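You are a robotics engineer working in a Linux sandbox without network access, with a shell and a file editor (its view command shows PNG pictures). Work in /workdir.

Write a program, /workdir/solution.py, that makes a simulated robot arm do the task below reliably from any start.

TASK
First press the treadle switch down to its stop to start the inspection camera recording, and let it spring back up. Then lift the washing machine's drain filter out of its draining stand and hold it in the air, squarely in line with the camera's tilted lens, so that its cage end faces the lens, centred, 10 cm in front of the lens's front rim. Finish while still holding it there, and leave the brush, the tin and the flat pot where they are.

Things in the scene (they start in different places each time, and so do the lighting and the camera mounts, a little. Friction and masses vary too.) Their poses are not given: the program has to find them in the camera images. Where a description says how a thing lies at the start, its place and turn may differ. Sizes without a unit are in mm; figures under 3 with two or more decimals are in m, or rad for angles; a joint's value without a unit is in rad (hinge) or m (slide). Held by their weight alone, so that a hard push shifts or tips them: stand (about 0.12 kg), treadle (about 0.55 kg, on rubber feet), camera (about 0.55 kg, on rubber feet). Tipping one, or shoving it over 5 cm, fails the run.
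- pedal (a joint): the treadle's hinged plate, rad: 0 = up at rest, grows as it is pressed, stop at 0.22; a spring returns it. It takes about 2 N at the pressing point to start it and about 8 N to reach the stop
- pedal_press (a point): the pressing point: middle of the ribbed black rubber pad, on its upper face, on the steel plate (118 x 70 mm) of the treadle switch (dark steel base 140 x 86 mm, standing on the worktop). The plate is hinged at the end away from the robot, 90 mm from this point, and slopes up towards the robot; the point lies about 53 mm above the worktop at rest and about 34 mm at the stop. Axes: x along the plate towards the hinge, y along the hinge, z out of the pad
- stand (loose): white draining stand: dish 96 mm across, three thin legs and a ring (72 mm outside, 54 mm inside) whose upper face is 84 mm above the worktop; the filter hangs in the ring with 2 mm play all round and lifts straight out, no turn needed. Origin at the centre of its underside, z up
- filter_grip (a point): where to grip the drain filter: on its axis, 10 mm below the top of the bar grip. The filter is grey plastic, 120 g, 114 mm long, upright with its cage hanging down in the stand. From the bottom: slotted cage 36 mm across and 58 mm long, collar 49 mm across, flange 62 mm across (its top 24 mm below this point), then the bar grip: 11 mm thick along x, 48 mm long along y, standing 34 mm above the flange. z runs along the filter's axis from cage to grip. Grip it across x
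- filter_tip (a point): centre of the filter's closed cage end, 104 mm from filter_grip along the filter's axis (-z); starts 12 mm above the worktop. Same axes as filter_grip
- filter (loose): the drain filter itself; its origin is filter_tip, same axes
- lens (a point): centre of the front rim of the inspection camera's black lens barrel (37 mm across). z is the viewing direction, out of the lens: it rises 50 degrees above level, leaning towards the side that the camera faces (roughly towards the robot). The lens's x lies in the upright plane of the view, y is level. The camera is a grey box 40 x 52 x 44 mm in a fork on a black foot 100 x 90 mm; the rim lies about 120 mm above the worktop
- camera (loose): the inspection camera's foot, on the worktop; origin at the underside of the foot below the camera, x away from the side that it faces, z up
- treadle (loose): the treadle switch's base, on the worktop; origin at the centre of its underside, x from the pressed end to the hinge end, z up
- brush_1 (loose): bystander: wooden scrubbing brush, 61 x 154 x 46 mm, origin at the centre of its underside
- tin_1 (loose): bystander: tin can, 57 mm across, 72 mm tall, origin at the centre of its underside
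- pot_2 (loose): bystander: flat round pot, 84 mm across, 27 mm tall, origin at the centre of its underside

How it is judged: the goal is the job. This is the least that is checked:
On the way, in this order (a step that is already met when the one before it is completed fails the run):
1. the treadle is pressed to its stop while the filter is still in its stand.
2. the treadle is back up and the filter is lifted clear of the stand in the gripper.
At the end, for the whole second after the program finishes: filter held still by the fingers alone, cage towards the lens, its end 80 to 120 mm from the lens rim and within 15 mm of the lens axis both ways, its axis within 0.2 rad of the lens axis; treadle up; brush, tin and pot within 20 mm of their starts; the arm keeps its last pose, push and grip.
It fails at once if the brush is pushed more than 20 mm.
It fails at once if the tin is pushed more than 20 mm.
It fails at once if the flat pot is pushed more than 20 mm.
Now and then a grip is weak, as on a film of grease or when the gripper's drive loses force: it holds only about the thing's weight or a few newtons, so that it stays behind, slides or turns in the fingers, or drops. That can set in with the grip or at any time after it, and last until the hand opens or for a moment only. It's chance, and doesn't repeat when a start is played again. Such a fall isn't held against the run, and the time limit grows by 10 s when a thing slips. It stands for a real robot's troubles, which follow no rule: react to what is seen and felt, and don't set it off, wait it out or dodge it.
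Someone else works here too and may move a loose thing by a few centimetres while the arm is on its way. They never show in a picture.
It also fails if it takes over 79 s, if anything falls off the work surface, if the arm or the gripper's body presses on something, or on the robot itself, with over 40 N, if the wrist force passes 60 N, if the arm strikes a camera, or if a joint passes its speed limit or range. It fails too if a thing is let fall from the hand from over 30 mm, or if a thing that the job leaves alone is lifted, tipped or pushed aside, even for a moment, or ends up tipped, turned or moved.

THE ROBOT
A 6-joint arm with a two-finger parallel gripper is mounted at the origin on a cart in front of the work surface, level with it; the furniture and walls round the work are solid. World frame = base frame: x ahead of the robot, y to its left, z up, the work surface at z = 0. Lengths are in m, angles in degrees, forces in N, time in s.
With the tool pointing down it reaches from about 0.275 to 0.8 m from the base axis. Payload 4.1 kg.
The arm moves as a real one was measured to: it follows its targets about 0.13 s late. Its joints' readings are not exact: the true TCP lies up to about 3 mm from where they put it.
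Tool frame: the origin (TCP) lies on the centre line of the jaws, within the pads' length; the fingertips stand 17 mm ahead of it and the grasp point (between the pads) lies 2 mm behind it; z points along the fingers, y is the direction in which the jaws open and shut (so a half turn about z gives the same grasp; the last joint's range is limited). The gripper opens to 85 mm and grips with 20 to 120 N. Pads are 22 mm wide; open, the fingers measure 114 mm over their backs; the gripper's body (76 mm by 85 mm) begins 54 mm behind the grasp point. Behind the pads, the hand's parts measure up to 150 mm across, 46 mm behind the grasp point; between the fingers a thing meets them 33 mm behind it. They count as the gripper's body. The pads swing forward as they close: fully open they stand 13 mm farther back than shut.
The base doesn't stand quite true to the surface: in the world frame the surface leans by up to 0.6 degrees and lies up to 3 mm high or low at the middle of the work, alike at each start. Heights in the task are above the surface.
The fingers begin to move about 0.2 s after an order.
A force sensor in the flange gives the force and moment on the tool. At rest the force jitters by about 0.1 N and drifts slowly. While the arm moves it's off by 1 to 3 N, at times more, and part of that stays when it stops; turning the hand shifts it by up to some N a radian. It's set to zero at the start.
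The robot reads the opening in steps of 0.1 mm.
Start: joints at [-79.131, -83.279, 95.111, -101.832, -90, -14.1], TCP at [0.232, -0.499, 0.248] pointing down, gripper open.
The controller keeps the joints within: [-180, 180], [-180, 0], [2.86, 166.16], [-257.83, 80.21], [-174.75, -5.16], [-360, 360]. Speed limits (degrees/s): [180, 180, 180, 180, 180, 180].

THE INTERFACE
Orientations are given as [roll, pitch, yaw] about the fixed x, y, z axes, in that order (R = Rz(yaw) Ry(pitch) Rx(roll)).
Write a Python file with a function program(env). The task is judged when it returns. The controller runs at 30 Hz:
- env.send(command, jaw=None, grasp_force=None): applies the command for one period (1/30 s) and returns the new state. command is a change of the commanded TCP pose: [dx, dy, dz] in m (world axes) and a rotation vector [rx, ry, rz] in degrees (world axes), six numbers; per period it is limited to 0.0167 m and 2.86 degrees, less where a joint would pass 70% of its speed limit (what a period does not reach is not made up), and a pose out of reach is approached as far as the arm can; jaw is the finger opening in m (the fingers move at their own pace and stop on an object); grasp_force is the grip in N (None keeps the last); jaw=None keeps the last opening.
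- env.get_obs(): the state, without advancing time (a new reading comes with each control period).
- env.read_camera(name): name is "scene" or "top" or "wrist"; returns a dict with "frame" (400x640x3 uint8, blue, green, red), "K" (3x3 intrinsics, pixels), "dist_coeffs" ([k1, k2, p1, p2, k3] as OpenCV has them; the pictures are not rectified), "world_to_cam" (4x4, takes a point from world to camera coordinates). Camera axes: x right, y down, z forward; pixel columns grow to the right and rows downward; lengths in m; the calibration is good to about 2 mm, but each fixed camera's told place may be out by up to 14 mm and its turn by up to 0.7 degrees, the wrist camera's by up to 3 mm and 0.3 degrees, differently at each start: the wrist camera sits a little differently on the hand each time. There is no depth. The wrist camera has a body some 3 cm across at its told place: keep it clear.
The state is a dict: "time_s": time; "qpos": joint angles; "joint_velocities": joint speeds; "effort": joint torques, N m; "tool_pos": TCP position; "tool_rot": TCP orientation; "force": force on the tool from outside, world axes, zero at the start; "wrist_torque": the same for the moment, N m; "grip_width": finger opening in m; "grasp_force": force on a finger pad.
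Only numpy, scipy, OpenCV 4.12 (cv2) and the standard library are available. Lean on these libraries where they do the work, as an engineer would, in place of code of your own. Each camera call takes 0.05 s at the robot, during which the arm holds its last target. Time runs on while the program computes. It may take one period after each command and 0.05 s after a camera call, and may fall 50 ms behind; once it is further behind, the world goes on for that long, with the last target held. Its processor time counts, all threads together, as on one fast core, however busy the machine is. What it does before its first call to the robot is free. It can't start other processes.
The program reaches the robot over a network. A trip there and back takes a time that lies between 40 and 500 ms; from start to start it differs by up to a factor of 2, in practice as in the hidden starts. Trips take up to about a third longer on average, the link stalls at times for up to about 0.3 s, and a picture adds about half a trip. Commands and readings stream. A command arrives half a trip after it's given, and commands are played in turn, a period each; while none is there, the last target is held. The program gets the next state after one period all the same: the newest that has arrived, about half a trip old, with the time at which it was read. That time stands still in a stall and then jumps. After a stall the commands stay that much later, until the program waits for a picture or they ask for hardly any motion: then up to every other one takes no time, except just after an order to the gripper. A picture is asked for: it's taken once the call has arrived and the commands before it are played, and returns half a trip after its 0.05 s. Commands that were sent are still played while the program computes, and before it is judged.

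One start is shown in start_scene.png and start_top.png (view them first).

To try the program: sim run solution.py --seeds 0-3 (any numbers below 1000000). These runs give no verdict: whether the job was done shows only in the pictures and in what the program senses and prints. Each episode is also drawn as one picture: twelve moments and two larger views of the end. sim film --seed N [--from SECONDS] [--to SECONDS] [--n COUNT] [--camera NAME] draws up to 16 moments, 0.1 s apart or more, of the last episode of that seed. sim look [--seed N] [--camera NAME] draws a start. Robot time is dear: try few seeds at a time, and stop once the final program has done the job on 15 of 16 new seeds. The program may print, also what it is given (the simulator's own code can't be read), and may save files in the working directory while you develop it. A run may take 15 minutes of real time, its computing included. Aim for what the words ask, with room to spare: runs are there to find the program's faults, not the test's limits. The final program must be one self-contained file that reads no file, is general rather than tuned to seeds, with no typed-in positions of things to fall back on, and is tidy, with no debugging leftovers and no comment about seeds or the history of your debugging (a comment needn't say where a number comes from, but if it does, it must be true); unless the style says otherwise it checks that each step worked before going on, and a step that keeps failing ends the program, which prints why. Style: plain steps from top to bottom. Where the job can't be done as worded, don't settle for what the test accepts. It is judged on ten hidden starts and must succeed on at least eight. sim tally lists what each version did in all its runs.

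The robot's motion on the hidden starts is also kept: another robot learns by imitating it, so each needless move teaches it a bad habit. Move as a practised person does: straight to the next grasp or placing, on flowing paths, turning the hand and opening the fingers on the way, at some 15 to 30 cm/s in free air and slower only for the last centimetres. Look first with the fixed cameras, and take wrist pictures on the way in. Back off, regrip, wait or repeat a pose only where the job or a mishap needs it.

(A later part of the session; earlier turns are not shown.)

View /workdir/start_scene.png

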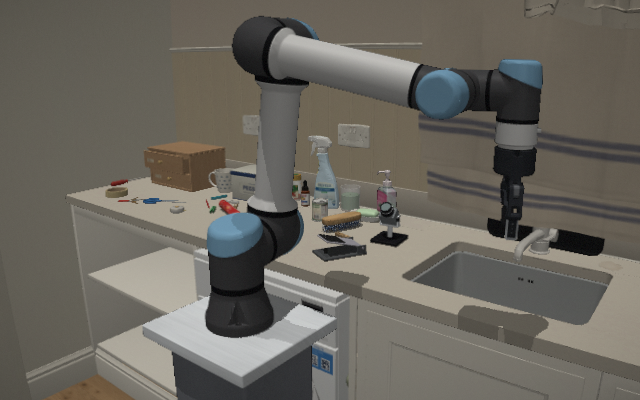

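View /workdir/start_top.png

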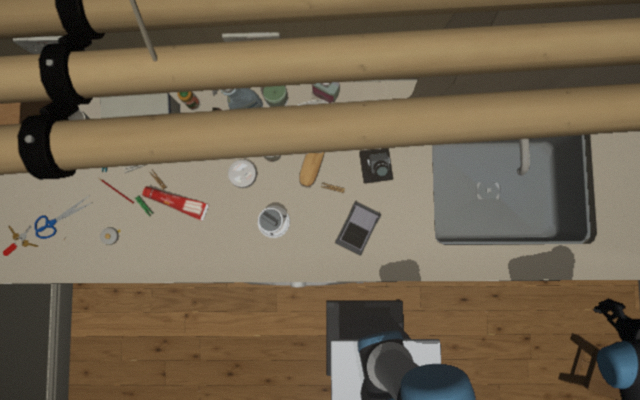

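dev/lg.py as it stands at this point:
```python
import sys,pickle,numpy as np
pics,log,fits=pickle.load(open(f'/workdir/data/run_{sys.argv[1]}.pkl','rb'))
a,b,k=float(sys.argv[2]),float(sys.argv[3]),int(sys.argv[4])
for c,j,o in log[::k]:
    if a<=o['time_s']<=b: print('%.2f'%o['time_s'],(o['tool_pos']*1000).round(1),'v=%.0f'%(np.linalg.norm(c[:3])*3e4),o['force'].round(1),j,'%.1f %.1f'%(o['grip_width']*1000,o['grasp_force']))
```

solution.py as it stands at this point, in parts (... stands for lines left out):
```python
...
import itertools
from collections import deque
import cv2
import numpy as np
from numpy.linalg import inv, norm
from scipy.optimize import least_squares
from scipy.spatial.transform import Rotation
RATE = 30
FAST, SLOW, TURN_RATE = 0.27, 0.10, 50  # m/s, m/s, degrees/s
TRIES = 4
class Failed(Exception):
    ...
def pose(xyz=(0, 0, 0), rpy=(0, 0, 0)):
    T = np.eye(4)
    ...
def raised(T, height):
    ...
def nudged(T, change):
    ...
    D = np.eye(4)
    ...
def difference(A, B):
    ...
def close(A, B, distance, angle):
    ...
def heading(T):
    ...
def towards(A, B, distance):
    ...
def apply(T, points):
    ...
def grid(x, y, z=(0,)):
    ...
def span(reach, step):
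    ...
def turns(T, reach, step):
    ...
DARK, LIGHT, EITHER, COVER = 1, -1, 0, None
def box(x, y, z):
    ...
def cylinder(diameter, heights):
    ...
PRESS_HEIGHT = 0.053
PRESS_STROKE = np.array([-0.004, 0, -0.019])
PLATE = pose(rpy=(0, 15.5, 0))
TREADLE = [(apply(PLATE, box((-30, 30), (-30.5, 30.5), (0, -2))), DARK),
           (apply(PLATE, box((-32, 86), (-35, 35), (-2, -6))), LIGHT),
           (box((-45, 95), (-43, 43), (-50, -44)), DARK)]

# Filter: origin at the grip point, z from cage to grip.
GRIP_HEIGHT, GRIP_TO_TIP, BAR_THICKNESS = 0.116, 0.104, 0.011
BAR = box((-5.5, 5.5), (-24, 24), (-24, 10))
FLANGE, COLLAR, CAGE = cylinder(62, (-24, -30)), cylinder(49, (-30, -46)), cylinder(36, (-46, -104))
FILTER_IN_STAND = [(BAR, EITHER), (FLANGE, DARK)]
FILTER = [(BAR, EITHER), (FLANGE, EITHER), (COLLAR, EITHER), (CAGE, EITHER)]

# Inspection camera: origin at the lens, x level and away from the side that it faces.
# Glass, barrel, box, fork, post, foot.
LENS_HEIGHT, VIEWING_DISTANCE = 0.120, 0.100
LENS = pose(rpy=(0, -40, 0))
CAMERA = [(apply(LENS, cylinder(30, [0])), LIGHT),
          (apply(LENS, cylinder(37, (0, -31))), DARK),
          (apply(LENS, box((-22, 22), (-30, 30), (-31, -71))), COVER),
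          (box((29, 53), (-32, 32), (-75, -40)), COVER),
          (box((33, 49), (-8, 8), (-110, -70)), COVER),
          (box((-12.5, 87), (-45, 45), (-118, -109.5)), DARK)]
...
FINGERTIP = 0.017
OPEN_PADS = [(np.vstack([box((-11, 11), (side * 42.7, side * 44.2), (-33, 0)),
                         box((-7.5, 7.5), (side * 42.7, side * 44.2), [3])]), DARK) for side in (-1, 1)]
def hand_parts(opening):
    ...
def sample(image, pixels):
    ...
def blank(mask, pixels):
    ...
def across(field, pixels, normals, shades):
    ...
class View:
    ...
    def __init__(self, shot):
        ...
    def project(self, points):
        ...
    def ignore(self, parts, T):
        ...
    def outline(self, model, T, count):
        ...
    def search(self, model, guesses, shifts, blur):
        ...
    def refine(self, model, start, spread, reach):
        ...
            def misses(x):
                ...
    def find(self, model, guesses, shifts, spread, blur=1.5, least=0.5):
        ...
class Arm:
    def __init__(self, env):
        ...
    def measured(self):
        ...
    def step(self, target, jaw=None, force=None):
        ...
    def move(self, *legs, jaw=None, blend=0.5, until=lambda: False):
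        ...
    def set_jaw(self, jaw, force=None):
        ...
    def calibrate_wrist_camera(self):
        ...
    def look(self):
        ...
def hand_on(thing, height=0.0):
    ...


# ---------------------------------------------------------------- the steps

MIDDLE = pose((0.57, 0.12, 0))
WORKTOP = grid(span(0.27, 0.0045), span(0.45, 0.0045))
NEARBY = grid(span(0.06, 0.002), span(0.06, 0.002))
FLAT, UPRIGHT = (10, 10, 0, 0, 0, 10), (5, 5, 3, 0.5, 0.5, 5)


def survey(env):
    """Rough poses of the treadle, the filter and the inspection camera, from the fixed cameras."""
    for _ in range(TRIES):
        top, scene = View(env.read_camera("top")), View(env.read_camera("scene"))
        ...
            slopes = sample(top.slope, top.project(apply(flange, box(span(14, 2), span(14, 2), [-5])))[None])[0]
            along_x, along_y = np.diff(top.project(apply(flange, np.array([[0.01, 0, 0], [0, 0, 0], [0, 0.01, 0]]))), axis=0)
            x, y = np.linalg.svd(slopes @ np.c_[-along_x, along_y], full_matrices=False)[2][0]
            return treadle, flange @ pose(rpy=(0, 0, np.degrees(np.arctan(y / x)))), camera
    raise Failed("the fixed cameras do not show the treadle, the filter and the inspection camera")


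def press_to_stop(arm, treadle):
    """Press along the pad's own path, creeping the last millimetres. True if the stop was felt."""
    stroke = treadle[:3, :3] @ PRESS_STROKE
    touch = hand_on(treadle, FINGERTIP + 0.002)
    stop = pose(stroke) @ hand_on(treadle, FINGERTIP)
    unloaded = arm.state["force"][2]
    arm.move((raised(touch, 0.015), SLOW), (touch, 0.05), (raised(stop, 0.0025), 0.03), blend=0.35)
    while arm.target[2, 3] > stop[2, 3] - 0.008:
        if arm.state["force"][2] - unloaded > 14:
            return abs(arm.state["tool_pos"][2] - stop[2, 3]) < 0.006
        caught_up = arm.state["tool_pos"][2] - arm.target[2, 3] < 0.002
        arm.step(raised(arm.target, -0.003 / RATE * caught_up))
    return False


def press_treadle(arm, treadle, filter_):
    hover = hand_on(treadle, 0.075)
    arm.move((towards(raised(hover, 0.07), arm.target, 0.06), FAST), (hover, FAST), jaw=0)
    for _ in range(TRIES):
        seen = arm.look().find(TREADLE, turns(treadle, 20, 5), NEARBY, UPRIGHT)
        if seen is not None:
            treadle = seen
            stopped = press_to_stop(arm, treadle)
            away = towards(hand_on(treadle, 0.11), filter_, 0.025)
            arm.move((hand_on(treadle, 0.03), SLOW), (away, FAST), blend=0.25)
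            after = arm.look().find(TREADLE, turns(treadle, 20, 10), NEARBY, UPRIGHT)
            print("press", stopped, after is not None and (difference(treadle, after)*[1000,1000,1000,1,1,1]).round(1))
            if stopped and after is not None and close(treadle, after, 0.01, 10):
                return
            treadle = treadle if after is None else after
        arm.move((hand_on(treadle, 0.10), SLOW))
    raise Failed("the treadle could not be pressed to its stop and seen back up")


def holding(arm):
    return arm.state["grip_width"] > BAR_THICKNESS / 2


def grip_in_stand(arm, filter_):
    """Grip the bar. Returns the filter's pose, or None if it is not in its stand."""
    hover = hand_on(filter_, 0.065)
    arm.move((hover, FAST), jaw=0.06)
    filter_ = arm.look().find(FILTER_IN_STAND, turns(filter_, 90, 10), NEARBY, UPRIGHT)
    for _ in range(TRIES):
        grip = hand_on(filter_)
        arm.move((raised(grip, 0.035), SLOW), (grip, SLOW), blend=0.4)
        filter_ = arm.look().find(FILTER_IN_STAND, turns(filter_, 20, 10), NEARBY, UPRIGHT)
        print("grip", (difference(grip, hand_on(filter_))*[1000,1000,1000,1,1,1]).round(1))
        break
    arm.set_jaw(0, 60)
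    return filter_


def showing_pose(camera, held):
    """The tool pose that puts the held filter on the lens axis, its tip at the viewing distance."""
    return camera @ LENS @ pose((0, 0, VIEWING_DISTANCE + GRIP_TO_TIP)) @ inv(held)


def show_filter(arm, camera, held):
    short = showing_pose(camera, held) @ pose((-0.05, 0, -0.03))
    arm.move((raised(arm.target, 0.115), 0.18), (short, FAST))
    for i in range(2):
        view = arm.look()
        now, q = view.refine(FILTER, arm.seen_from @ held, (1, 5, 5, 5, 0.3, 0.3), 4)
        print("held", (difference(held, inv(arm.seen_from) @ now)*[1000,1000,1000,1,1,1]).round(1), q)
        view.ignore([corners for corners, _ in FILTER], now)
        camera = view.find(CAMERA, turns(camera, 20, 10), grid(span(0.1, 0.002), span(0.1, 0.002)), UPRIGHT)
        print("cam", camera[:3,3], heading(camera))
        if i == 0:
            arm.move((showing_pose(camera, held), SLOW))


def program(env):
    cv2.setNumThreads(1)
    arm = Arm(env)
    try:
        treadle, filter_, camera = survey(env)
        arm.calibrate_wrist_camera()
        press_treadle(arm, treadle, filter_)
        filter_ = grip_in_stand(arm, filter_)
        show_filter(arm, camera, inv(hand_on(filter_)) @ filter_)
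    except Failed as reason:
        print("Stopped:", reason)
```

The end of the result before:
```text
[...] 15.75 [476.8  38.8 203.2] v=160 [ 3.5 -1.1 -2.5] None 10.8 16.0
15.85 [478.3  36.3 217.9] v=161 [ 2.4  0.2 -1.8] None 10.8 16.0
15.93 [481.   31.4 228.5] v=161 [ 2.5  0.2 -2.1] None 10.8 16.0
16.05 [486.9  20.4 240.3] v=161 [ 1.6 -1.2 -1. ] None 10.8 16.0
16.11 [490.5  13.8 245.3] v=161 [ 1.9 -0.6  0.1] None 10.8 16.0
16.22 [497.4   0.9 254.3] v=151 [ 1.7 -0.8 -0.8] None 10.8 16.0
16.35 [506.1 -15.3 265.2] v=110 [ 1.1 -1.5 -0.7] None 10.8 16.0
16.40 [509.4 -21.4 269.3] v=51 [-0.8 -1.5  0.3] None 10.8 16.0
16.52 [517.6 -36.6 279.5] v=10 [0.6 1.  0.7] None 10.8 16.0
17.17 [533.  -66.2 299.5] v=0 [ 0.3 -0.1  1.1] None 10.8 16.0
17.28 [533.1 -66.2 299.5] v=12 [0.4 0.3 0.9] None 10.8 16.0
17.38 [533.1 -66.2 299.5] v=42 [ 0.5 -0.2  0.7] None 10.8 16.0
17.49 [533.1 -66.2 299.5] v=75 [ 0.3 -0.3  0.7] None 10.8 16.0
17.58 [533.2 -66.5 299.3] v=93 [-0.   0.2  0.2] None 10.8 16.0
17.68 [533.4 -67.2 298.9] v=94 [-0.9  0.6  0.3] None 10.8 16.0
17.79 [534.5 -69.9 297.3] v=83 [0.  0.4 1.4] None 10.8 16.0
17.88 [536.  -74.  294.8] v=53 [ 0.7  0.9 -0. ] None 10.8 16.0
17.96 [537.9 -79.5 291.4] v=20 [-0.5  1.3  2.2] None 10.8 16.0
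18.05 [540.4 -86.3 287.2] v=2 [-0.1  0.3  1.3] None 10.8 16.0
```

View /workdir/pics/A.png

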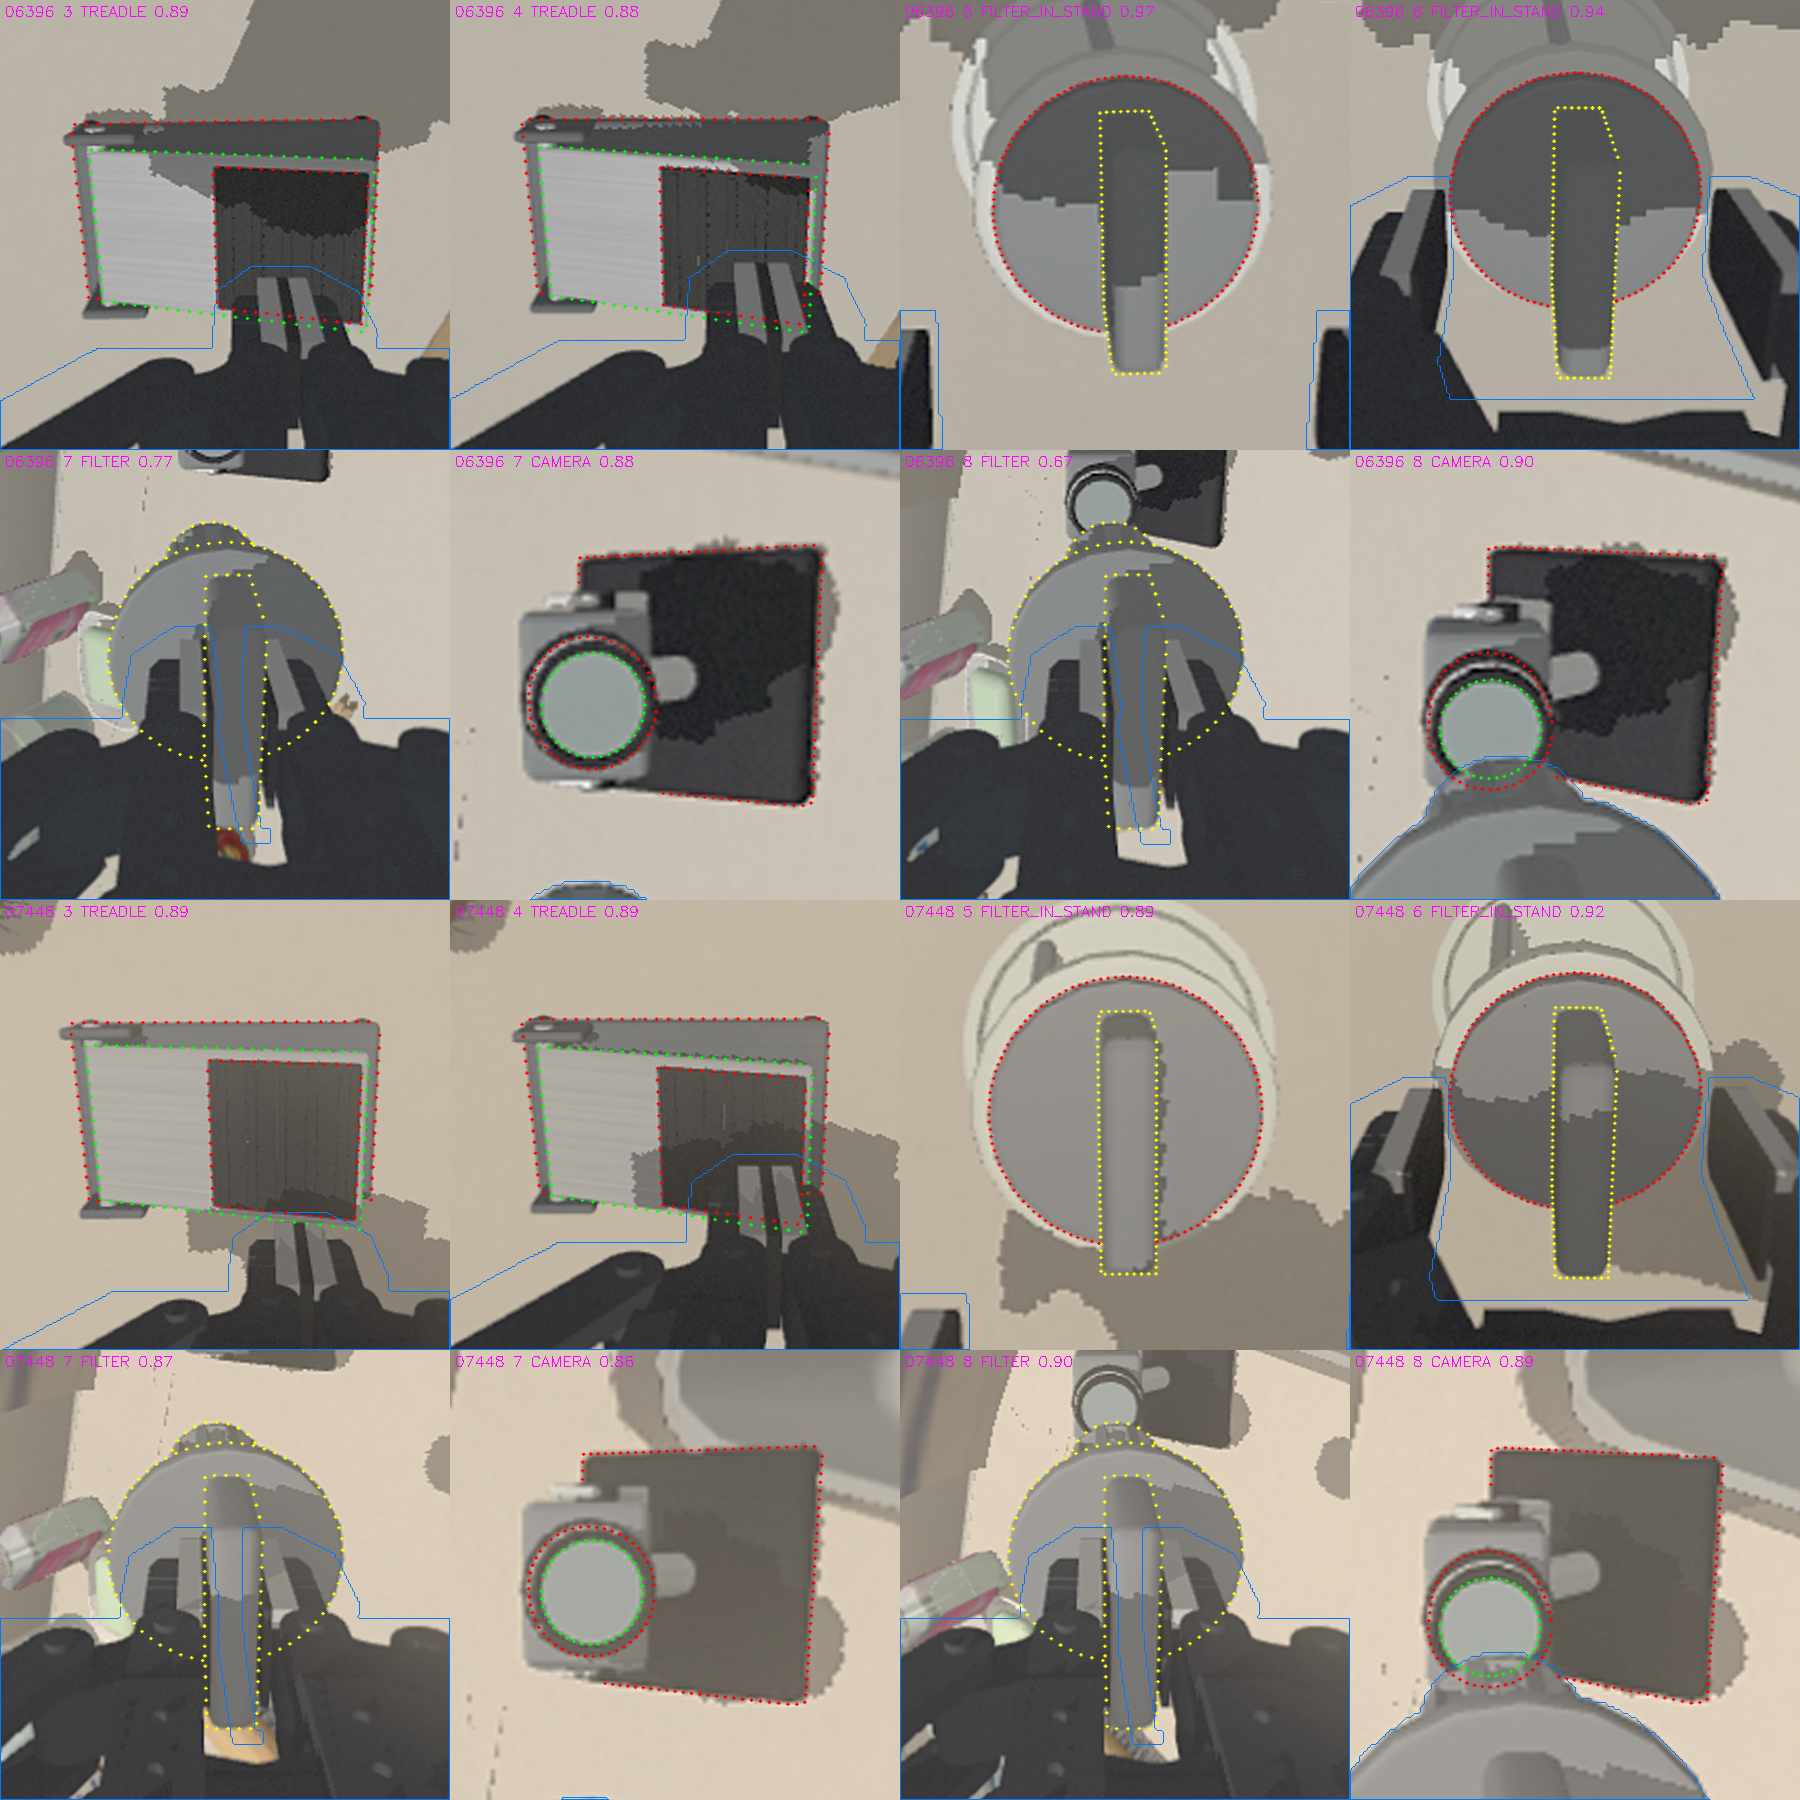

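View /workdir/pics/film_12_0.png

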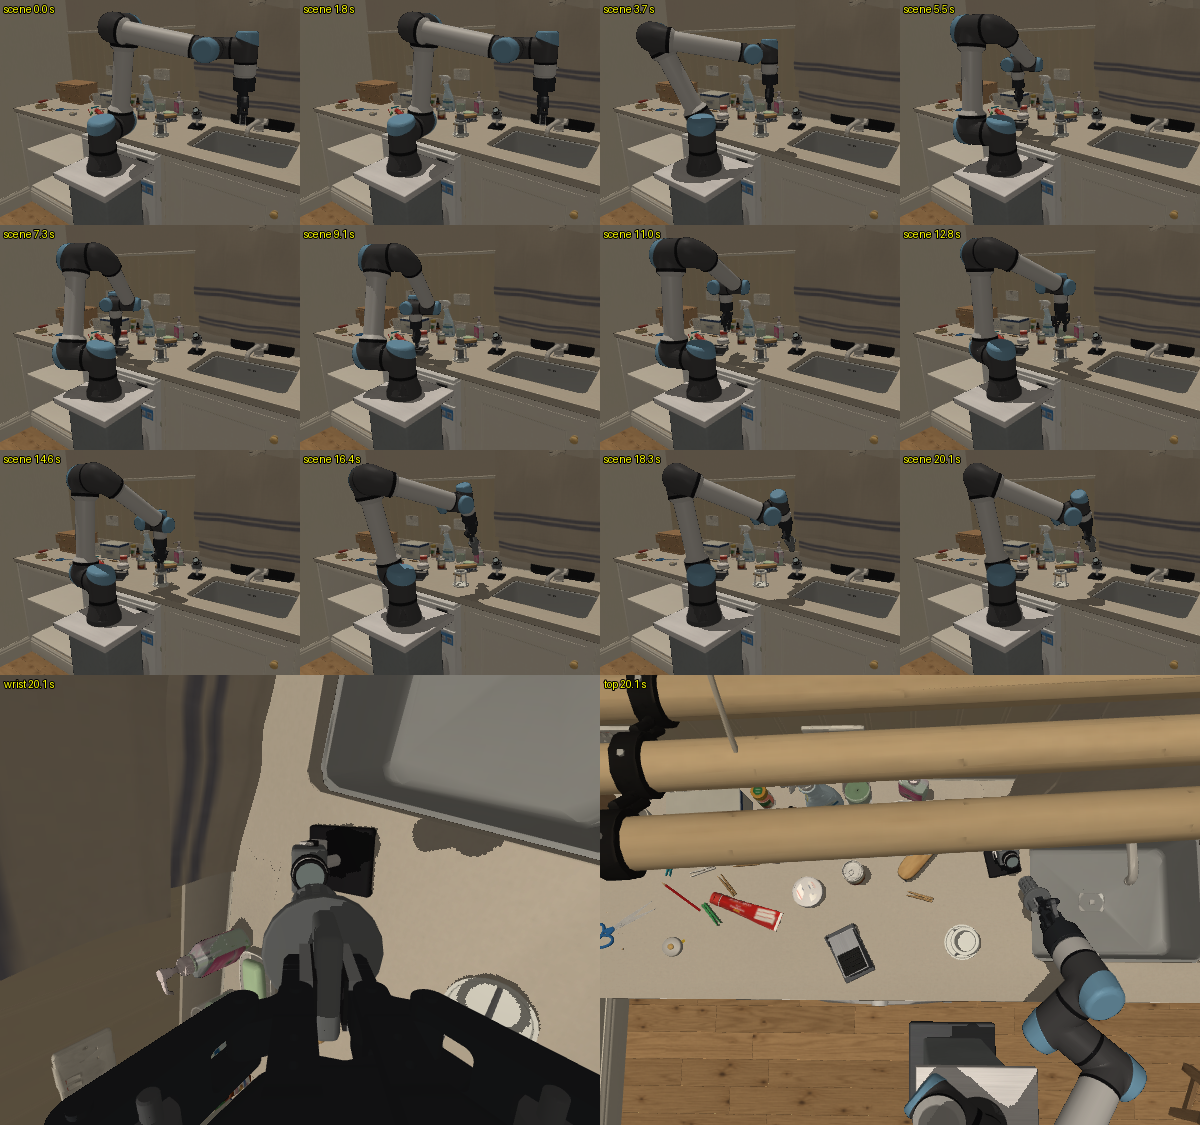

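```bash
cd /workdir; for k in 07448 12330; do python3 dev/lg.py $k 7 9 2 | awk '{print}' | tail -22; echo; done
python3 - <<'E'
s=open('solution.py').read()
a=s.index("def press_to_stop")
s=s[:a]+'''def press_to_stop(arm, treadle):
    """Press along the pad's own path, creeping the last millimetres. True if the stop was felt."""
    touch = hand_on(treadle, FINGERTIP + 0.001)
    stop = pose(treadle[:3, :3] @ PRESS_STROKE) @ touch
    unloaded = arm.state["force"][2]
    arm.move((raised(touch, 0.02), SLOW), (touch, 0.06), (raised(stop, 0.0025), 0.03), blend=0.35)
    deadline = arm.state["time_s"] + 6
    while arm.target[2, 3] > stop[2, 3] - 0.007 and arm.state["time_s"] < deadline:
        if arm.state["force"][2] - unloaded > STOP_FORCE:
            return abs(arm.state["tool_pos"][2] - stop[2, 3]) < 0.005
        caught_up = arm.state["tool_pos"][2] - arm.target[2, 3] < 0.002
        arm.step(raised(arm.target, -CREEP / RATE if caught_up else 0))
    return False


def press_treadle(arm, treadle, filter_):
    """Press the treadle to its stop with shut fingers, and see it back up while leaving for the filter."""
    hover = hand_on(treadle, 0.075)
    arm.move((towards(raised(hover, 0.07), arm.target, 0.06), FAST), (hover, FAST), jaw=0)
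    seen = arm.look().find(TREADLE, turns(treadle, 20, 5), NEARBY, UPRIGHT)
    for _ in range(TRIES):
        if seen is None:
            arm.move((hand_on(treadle, 0.14), SLOW))
            seen = arm.look().find(TREADLE, turns(treadle, 40, 5), AROUND, UPRIGHT)
            continue
        treadle = seen
        stopped = press_to_stop(arm, treadle)
        arm.move((hand_on(treadle, 0.03), SLOW), (towards(hand_on(treadle, 0.11), filter_, 0.025), FAST), blend=0.3)
        seen = arm.look().find(TREADLE, turns(treadle, 20, 5), NEARBY, UPRIGHT)
        if stopped and seen is not None and abs(seen[2, 3] - treadle[2, 3]) < 0.006:
            return
        print("The treadle's stop was not felt, or it was not seen back up; trying again.")
    raise Failed("the treadle could not be pressed to its stop and seen back up")


def grip(arm, thing, find, hand_pose, thickness):
    """Come down on a thing, check by sight that it lies between the pads, and shut them. True if it is held."""
    for _ in range(TRIES):
        goal = hand_pose(thing)
        if close(arm.target, goal, 0.012, 15):
            arm.move((goal, SLOW), blend=0.3)
        else:
            if arm.target[2, 3] < goal[2, 3] + 0.02:
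                arm.move((raised(arm.target, 0.045), SLOW))
            unloaded = arm.state["force"]
            arm.move((raised(goal, 0.035), SLOW), (goal, 0.08), blend=0.4,
                     until=lambda: norm(arm.state["force"] - unloaded) > 10)
        thing = find(arm.look(), thing)
        if thing is None:
            return None
        if close(arm.seen_from, hand_pose(thing), 0.004, 6):
            arm.set_jaw(0, GRIP_FORCE)
            return inv(arm.seen_from) @ thing if abs(arm.state["grip_width"] - thickness) < 0.004 else None
    return None


def find_in_stand(view, guess):
    rough = view.search([(FLANGE, DARK)], [guess], NEARBY, 1.5)
    return view.find(FILTER_IN_STAND, turns(rough, 90, 6), grid(span(0.004, 0.002), span(0.004, 0.002), span(0.016, 0.004)), UPRIGHT, 1.0)


def find_lying(view, guess):
    return view.find(LYING_FILTER, turns(guess, 30, 6), NEARBY, UPRIGHT)


def hand_on_cage(lying):
    return lying @ pose((0, 0, 0.003), (180, 0, 0))


def search_worktop(arm, stand):
    """Rise, look down over the place where the filter fell, and find it."""
    arm.move((pose((*arm.target[:2, 3], 0.30), (180, 0, -90)), FAST), jaw=0.085)
    below = pose((*arm.target[:2, 3], LYING_HEIGHT))
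    for _ in range(TRIES):
        lying = arm.look().find(LYING_FILTER, turns(below, 180, 12), grid(span(0.24, 0.004), span(0.24, 0.004)), UPRIGHT, 2)
        if lying is not None:
            return lying
    raise Failed("the filter fell and cannot be seen on the worktop")


def pick_filter(arm, stand):
    """Grip the filter by its bar, or by its cage if it has fallen. Returns its pose in the tool frame, or None."""
    if arm.target[2, 3] < GRIP_HEIGHT + 0.04:
        arm.move((raised(arm.target, GRIP_HEIGHT + 0.065 - arm.target[2, 3]), SLOW), jaw=OPENING)
    arm.move((hand_on(stand, 0.065), FAST), jaw=OPENING)
    standing = find_in_stand(arm.look(), stand)
    if standing is not None:
        return grip(arm, standing, find_in_stand, hand_on, BAR_THICKNESS)
    lying = search_worktop(arm, stand)
    arm.move((raised(hand_on_cage(lying), 0.13), FAST), jaw=OPENING)
    lying = find_lying(arm.look(), lying)
    held = None if lying is None else grip(arm, lying, find_lying, hand_on_cage, CAGE_DIAMETER)
    return None if held is None else held @ LYING


def find_in_hand(view, tool, held):
    """The filter's pose in the tool frame, allowing that it has slid or turned between the pads."""
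    kept, kept_support = view.refine(FILTER, tool @ held, IN_HAND, 3)
    guesses = [tool @ pose(rpy=(0, angle, 0)) @ held for angle in span(40, 4)]
    shifts = grid(span(0.014, 0.002), [0], np.arange(-0.008, 0.03, 0.002)) @ tool[:3, :3].T
    moved, moved_support = view.refine(FILTER, view.search(FILTER, guesses, shifts, 1.2), IN_HAND, 3)
    if max(kept_support, moved_support) < 0.45:
        return None
    return inv(tool) @ (moved if moved_support > kept_support + 0.05 else kept)


def showing_pose(camera, held):
    """The tool pose that puts the held filter on the lens axis, its tip at the viewing distance."""
    return camera @ LENS @ pose((0, 0, VIEWING_DISTANCE)) @ inv(held @ TIP)


def show_filter(arm, camera, held):
    """Lift the filter and bring it in line with the lens. False if it leaves the fingers."""
    width = arm.state["grip_width"]

    def lost():
        return arm.state["grip_width"] < width - 0.005

    short = showing_pose(camera, held) @ pose((-0.05, 0, -0.03))
    arm.move((raised(arm.target, 0.115), 0.18), (short, FAST), until=lost)
    for _ in range(2 * TRIES):
        if lost():
            return False
        view, before = arm.look(), held
        held = find_in_hand(view, arm.seen_from, before)
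        if held is None:
            held = before
            continue
        view.ignore([corners for corners, _ in FILTER], arm.seen_from @ held)
        seen = view.find(CAMERA, turns(camera, 20, 10), AROUND, UPRIGHT)
        camera = camera if seen is None else seen
        goal = showing_pose(camera, held)
        in_line = close(arm.seen_from @ held @ TIP, goal @ held @ TIP, 0.005, 3)
        print("held", (difference(before, held) * [1000, 1000, 1000, 1, 1, 1]).round(1), in_line)
        if in_line and close(before, held, 0.002, 2) and not lost():
            return True
        if not in_line:
            arm.move((goal, 0.12), until=lost)
    raise Failed("the filter could not be seen to stay in line with the lens")


def program(env):
    cv2.setNumThreads(1)
    arm = Arm(env)
    try:
        treadle, filter_, camera = survey(env)
        arm.calibrate_wrist_camera()
        press_treadle(arm, treadle, filter_)
        for _ in range(TRIES):
            held = pick_filter(arm, filter_)
            if held is not None and show_filter(arm, camera, held):
                print("Done: the filter is held in line with the lens.")
                return
            print("The filter is not in the fingers; trying again.")
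            arm.set_jaw(OPENING)
        raise Failed("the filter could not be gripped and kept in the fingers")
    except Failed as reason:
        print("Stopped:", reason)
'''
s=s.replace("TRIES = 4","CREEP, STOP_FORCE = 0.003, 14  # m/s, N: how the treadle's stop is felt for\nOPENING, GRIP_FORCE = 0.06, 60\nTRIES = 4")
s=s.replace("FLAT, UPRIGHT =","AROUND = grid(span(0.12, 0.0025), span(0.12, 0.0025))\nIN_HAND = (1, 5, 5, 5, 0.3, 0.3)\nFLAT, UPRIGHT =")
s=s.replace("GRIP_HEIGHT, GRIP_TO_TIP, BAR_THICKNESS = 0.116, 0.104, 0.011","GRIP_HEIGHT, BAR_THICKNESS, CAGE_DIAMETER = 0.116, 0.011, 0.036\nTIP = pose((0, 0, -0.104))")
s=s.replace("\n# Inspection camera: origin","""
# A fallen filter rests on its flange and the end of its cage. Origin in the cage, x level towards the tip.
LYING_HEIGHT = 0.0245
LYING = pose(rpy=(0, -80, 0)) @ pose((0, 0, 0.066))
LYING_FILTER = [(apply(LYING, part), DARK) for part in (FLANGE, COLLAR, CAGE)]

# Inspection camera: origin""")
open('solution.py','w').write(s)
E
sim run dev/rec.py --seeds 3-8 | grep -v -e OPEN_PADS -e drawn
```

```text
7.30 [452.1 289.3  51.1] v=3 [-3.2 -0.9  7.8] None 0.0 3.9
7.38 [452.1 289.3  51. ] v=3 [-3.3 -0.7  8.6] None 0.0 3.9
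7.44 [452.1 289.3  50.9] v=3 [-3.9 -0.9  8.8] None 0.0 3.9
7.49 [452.1 289.3  50.8] v=3 [-3.7 -0.8  8.6] None 0.0 3.9
7.55 [452.1 289.3  50.6] v=3 [-3.9 -1.   8.7] None 0.0 4.0
7.62 [452.1 289.3  50.4] v=3 [-3.7 -0.6  8.5] None 0.0 4.0
7.67 [452.1 289.2  50.2] v=3 [-3.6 -1.3  8.8] None 0.0 4.0
7.77 [452.1 289.3  50. ] v=3 [-4.8 -1.6 12.3] None 0.0 5.5
7.83 [452.1 289.3  49.9] v=3 [-5.9 -2.  14.3] None 0.0 6.6
7.91 [452.1 289.3  49.8] v=3 [-6.6 -2.7 16.4] None 0.0 7.7
7.97 [452.1 289.3  49.7] v=36 [-7.1 -3.2 18.2] None 0.0 8.5
8.03 [452.1 289.3  49.6] v=80 [-8.4 -3.7 20.3] None 0.0 9.5
8.08 [452.1 289.3  49.5] v=95 [-9.1 -3.9 22.1] None 0.0 10.3
8.16 [452.1 289.3  49.7] v=95 [-7.3 -2.8 17.6] None 0.0 8.4
8.24 [452.2 289.4  51.5] v=101 [-4.1 -0.3  6.5] None 0.0 3.7
8.31 [452.7 289.7  55.6] v=151 [-2.8  0.5  5.7] None 0.0 2.9
8.38 [453.6 290.1  61.1] v=225 [0.8 1.6 4.9] None -0.0 2.0
8.40 [454.  290.2  63.4] v=251 [3.4 2.5 2.4] None -0.0 1.6
8.49 [454.9 290.3  72.1] v=251 [ 1.1  0.9 -1.7] None -0.0 0.0
8.57 [455.1 288.7  83.2] v=242 [ 1.1  1.1 -2.7] None 0.0 0.0
8.63 [455.2 286.   94.1] v=157 [-0.1  1.4 -1. ] None 0.0 0.0
8.70 [455.2 281.9 108.8] v=41 [ 0.4  0.2 -1.9] None 0.0 0.0

7.54 [517.5 358.3  52.2] v=3 [-2.9 -1.9  7.2] None 0.0 3.6
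7.63 [517.4 358.3  51.7] v=3 [-2.9 -2.1  7.5] None 0.0 3.7
7.68 [517.4 358.3  51.6] v=3 [-2.9 -2.6  7.7] None 0.0 3.7
7.77 [517.4 358.3  51.4] v=3 [-3.1 -2.   7.5] None 0.0 3.7
7.83 [517.4 358.3  51.3] v=3 [-3.5 -1.9  7.7] None 0.0 3.8
7.90 [517.4 358.3  51.1] v=3 [-4.  -2.2  7.5] None 0.0 3.8
7.95 [517.3 358.3  50.9] v=3 [-3.7 -2.2  8.1] None 0.0 3.8
8.03 [517.3 358.3  50.7] v=3 [-3.5 -2.1  8.6] None 0.0 3.9
8.10 [517.3 358.3  50.5] v=3 [-3.5 -2.3  9.1] None 0.0 3.9
8.17 [517.3 358.3  50.3] v=3 [-3.8 -2.4  8.5] None 0.0 4.0
8.23 [517.3 358.3  50.1] v=3 [-4.5 -2.   9.4] None 0.0 4.4
8.29 [517.3 358.3  50. ] v=3 [-5.3 -2.2 11. ] None 0.0 5.3
8.37 [517.3 358.4  49.8] v=3 [-6.5 -2.8 13.2] None 0.0 6.3
8.43 [517.3 358.4  49.8] v=4 [-7.1 -3.5 15. ] None 0.0 7.2
8.49 [517.3 358.4  49.7] v=36 [-7.3 -4.1 16.3] None 0.0 7.9
8.56 [517.4 358.4  49.6] v=82 [-8.6 -4.6 18.1] None 0.0 8.8
8.62 [517.4 358.4  49.5] v=97 [-9.4 -5.  19.2] None 0.0 9.4
8.69 [517.4 358.3  49.9] v=97 [-7.1 -3.9 12.1] None 0.0 6.1
8.76 [517.5 358.2  51.5] v=102 [-3.2 -1.8  5.6] None 0.0 3.6
8.82 [518.1 358.1  55.5] v=153 [-2.1 -2.   5.2] None 0.0 2.9
8.90 [519.2 357.9  61.9] v=226 [ 2.4 -1.3  2.6] None -0.0 1.8
8.96 [520.  357.8  67.3] v=251 [ 0.9 -1.2  0.4] None -0.0 1.1

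seed 3: ran (19.04 s, 0.79 s of it while the program computed)
  peaks (forces smoothed over 0.04 s; joint_speed as a share of its limit): {'wrist_N': 29.59, 'joint_speed': 0.3}; upsets: ['camera was moved 25 mm at 3.8 s']
  printed:
      t=0.2 top TREADLE q=0.88 [493.7 -25.3  53. ] -8.3
      t=0.6 scene CAMERA q=0.98 [639.6  -5.4 120. ] -7.0
      t=0.2 top ? q=1.00 [401.8 315.4 116. ] 0.2
      t=4.5 wrist TREADLE q=0.92 [493.1 -10.5  52.2] -7.3
      t=8.9 wrist TREADLE q=0.85 [493.5 -10.6  52.3] -7.3
      t=11.0 wrist FILTER_IN_STAND q=0.94 [400.1 328.5 111.8] 0.9
      t=12.6 wrist FILTER_IN_STAND q=0.92 [400.  328.4 112.7] 0.7
      t=16.2 wrist FILTER q=0.84 [494.5  65.  299.3] -6.8
      t=16.2 wrist FILTER q=0.84 [494.5  65.  299.3] -6.8
      t=16.2 wrist CAMERA q=0.85 [634.2  11.3 120.2] -7.2
    held [ 0.  -0.1 -1.1 -0.2  0.4 -0.1] False
      t=17.6 wrist FILTER q=0.80 [503.3  29.7 276.9] -6.8
      t=17.6 wrist FILTER q=0.71 [505.9  37.  275.1] -7.1
      t=17.6 wrist CAMERA q=0.87 [633.9  11.  120.5] -6.9
    held [ 0.1 -0.  -0.3 -0.1 -0.  -0.1] True
    Done: the filter is held in line with the lens.
    key 92446 end 17.65 0.010064 59.180660247802734
seed 4: ran (18.02 s, 0.82 s of it while the program computed)
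  peaks (forces smoothed over 0.04 s; joint_speed as a share of its limit): {'wrist_N': 25.85, 'joint_speed': 0.36}
  printed:
      t=0.2 top TREADLE q=0.86 [459.   56.6  53. ] -29.6
      t=0.5 scene CAMERA q=0.97 [638.5 -32.  120. ] -9.7
      t=0.2 top ? q=1.00 [512.2 234.9 116. ] -0.0
      t=4.7 wrist TREADLE q=0.89 [471.   51.6  51.7] -27.8
      t=8.9 wrist TREADLE q=0.85 [471.1  51.3  51.7] -27.9
      t=10.4 wrist FILTER_IN_STAND q=0.98 [521.5 232.9 112.8] -33.6
      t=11.9 wrist FILTER_IN_STAND q=0.93 [521.4 233.  113.4] -33.7
      t=15.1 wrist FILTER q=0.83 [498.2  44.6 299.1] -10.1
      t=15.1 wrist FILTER q=0.83 [498.2  44.6 299.1] -10.1
      t=15.1 wrist CAMERA q=0.93 [652.2 -36.2 119.4] -9.0
    held [ 0.1  0.  -1.  -0.1  0.2 -0. ] False
      t=16.6 wrist FILTER q=0.80 [520.7 -11.8 277.3] -8.4
      t=16.6 wrist FILTER q=0.71 [523.9  -4.8 275.2] -8.6
      t=16.6 wrist CAMERA q=0.89 [651.6 -36.9 120. ] -8.9
    held [ 0.  -0.1 -1.9 -0.1  0.2 -0.1] True
    Done: the filter is held in line with the lens.
    key 06700 end 16.65 0.010064 59.49910640716553
seed 5: ran (20.44 s, 0.81 s of it while the program computed)
  peaks (forces smoothed over 0.04 s; joint_speed as a share of its limit): {'wrist_N': 26.56, 'joint_speed': 0.4}
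  printed:
      t=0.5 top TREADLE q=0.90 [466.5  80.4  53. ] -45.5
      t=0.8 scene CAMERA q=0.94 [709.7 -73.9 120. ] -3.1
      t=0.5 top ? q=1.00 [413.1 398.3 116. ] -0.6
      t=5.0 wrist TREADLE q=0.91 [468.2  80.9  51.2] -44.5
      t=9.2 wrist TREADLE q=0.87 [468.2  80.7  51.2] -44.6
      t=11.3 wrist FILTER_IN_STAND q=0.97 [409.7 401.2 111.4] -15.9
      t=12.8 wrist FILTER_IN_STAND q=0.93 [409.9 401.4 112. ] -16.0
      t=17.0 wrist FILTER q=0.83 [560.2 -13.1 299.1] -3.2
      t=17.0 wrist FILTER q=0.83 [560.2 -13.1 299.1] -3.2
      t=17.0 wrist CAMERA q=0.95 [723.6 -73.5 119. ] -3.1
    held [-0.2  0.4 -1.  -0.1  0.5 -0.1] False
      t=18.4 wrist FILTER q=0.79 [590.8 -63.1 278.3] -2.5
      t=18.4 wrist FILTER q=0.67 [593.4 -56.3 275.3] -2.7
      t=18.4 wrist CAMERA q=0.87 [723.7 -74.1 119.3] -3.3
    held [-0.1 -0.4 -3.  -0.3  0.4 -0.1] True
      t=18.9 wrist FILTER q=0.81 [591.5 -63.9 278.1] -2.4
      t=18.9 wrist FILTER q=0.71 [594.9 -57.2 274.3] -2.9
      t=18.9 wrist CAMERA q=0.87 [723.6 -74.3 119.3] -3.1
    held [-0.1 -0.1 -0.2 -0.2  0.1 -0. ] True
    Done: the filter is held in line with the lens.
    key 02927 end 19.0417 0.010064 59.36759948730469
seed 6: ran (30.67 s, 0.82 s of it while the program computed)
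  peaks (forces smoothed over 0.04 s; joint_speed as a share of its limit): {'wrist_N': 24.55, 'joint_speed': 0.35}
  printed:
      t=0.2 top TREADLE q=0.92 [429.9 256.1  53. ] -25.2
      t=0.5 scene CAMERA q=0.90 [736.  116.6 120. ] -18.7
      t=0.2 top ? q=1.00 [481.   43.4 116. ] -0.7
      t=5.3 wrist TREADLE q=0.92 [430.3 263.8  50.8] -24.8
      t=9.6 wrist TREADLE q=0.86 [430.5 263.8  50.7] -24.8
      t=11.3 wrist FILTER_IN_STAND q=0.95 [480.2  51.7 114.5] -40.2
      t=12.8 wrist FILTER_IN_STAND q=0.93 [480.3  51.9 115.1] -39.9
    The filter is not in the fingers; trying again.
      t=17.0 wrist FILTER_IN_STAND q=0.95 [480.1  51.7 114.4] -39.8
      t=18.6 wrist FILTER_IN_STAND q=0.94 [480.3  51.9 115. ] -39.5
    The filter is not in the fingers; trying again.
      t=22.7 wrist FILTER_IN_STAND q=0.95 [480.1  51.8 114.6] -39.7
      t=24.2 wrist FILTER_IN_STAND q=0.92 [480.3  52.  115.1] -39.2
      t=27.4 wrist FILTER q=0.78 [607.2 212.3 299.7] -18.9
      t=27.4 wrist FILTER q=0.67 [610.3 216.6 297.7] -18.8
      t=27.4 wrist CAMERA q=0.87 [698.6  77.9 119.8] -14.9
    held [-1.8  0.5 -1.8 -0.1  1.3 -0. ] False
      t=29.2 wrist FILTER q=0.79 [572.1 112.9 274.9] -14.5
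      t=29.2 wrist FILTER q=0.70 [572.2 117.1 275.9] -14.5
      t=29.2 wrist CAMERA q=0.90 [698.1  78.3 119.4] -15.1
    held [ 1.2 -0.1  0.8 -0.1 -0.6 -0.1] True
    Done: the filter is held in line with the lens.
    key 63548 end 29.275 0.010064 59.274782538414
seed 7: ran (20.05 s, 0.68 s of it while the program computed)
  peaks (forces smoothed over 0.04 s; joint_speed as a share of its limit): {'wrist_N': 26.35, 'joint_speed': 0.43}
  printed:
      t=0.2 top TREADLE q=0.91 [464.6 230.6  53. ] 16.3
      t=0.6 scene CAMERA q=0.95 [614.7 -86.3 120. ] 17.8
      t=0.2 top ? q=1.00 [484.2 439.7 116. ] 0.3
      t=5.2 wrist TREADLE q=0.92 [460.1 234.2  50.2] 17.0
      t=9.2 wrist TREADLE q=0.85 [460.4 234.2  50.2] 17.0
      t=11.1 wrist FILTER_IN_STAND q=0.98 [481.2 443.9 111.1] -31.8
      t=12.8 wrist FILTER_IN_STAND q=0.95 [481.3 443.7 112.2] -31.8
      t=17.1 wrist FILTER q=0.86 [455.6 -82.2 299.2] 17.5
      t=17.1 wrist FILTER q=0.86 [455.6 -82.2 299.2] 17.5
      t=17.1 wrist CAMERA q=0.93 [630.7 -72.9 119.1] 17.6
    held [ 0.   0.2 -0.9 -0.2  0.3 -0.1] False
      t=18.6 wrist FILTER q=0.82 [ 504.3 -110.4  276.3] 18.2
      t=18.6 wrist FILTER q=0.82 [ 504.3 -110.4  276.3] 18.2
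      t=18.6 wrist CAMERA q=0.86 [631.4 -73.4 118.7] 17.6
    held [-0.  -0.1 -0.4 -0.1  0.1 -0.1] True
    Done: the filter is held in line with the lens.
    key 73052 end 18.65 0.010064 59.606502056121826
seed 8: ran (43.46 s, 0.92 s of it while the program computed)
  peaks (forces smoothed over 0.04 s; joint_speed as a share of its limit): {'wrist_N': 39.33, 'joint_speed': 0.64}
  printed:
      t=0.2 top TREADLE q=0.89 [468.  334.5  53. ] 5.7
      t=0.5 scene CAMERA q=0.97 [687.5  42.  120. ] -10.3
      t=0.2 top ? q=0.82 [706.4 524.4 116. ] 2.6
      t=5.6 wrist TREADLE q=0.91 [465.8 342.7  49.5] 6.7
      t=9.5 wrist TREADLE q=0.77 [465.7 342.4  50.1] 6.7
      t=11.5 wrist FILTER_IN_STAND q=0.43 [713.2 539.5  94.7] 42.9
      t=12.7 wrist LYING_FILTER q=0.58 [890.  605.3 -10. ] -142.7
      t=14.9 wrist LYING_FILTER q=0.07 [885.8 546.8 -10.1] -130.2
    The filter is not in the fingers; trying again.
      t=20.4 wrist FILTER_IN_STAND q=0.54 [770.9 483.1 113.8] -66.2
      t=23.0 wrist FILTER_IN_STAND q=0.00 [770.9 483.1 113.8] -156.2
    The filter is not in the fingers; trying again.
      t=28.8 wrist FILTER_IN_STAND q=0.52 [770.  482.8 113.6] -65.8
      t=31.2 wrist FILTER_IN_STAND q=0.00 [770.  482.8 113.6] -155.8
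    The filter is not in the fingers; trying again.
      t=37.0 wrist FILTER_IN_STAND q=0.54 [763.4 476.5 122. ] -67.5
      t=39.5 wrist FILTER_IN_STAND q=0.00 [763.4 476.5 122. ] -157.6
    The filter is not in the fingers; trying again.
    Stopped: the filter could not be gripped and kept in the fingers
    key 93586 end 42.0 0.05994 0.0
6 run
```

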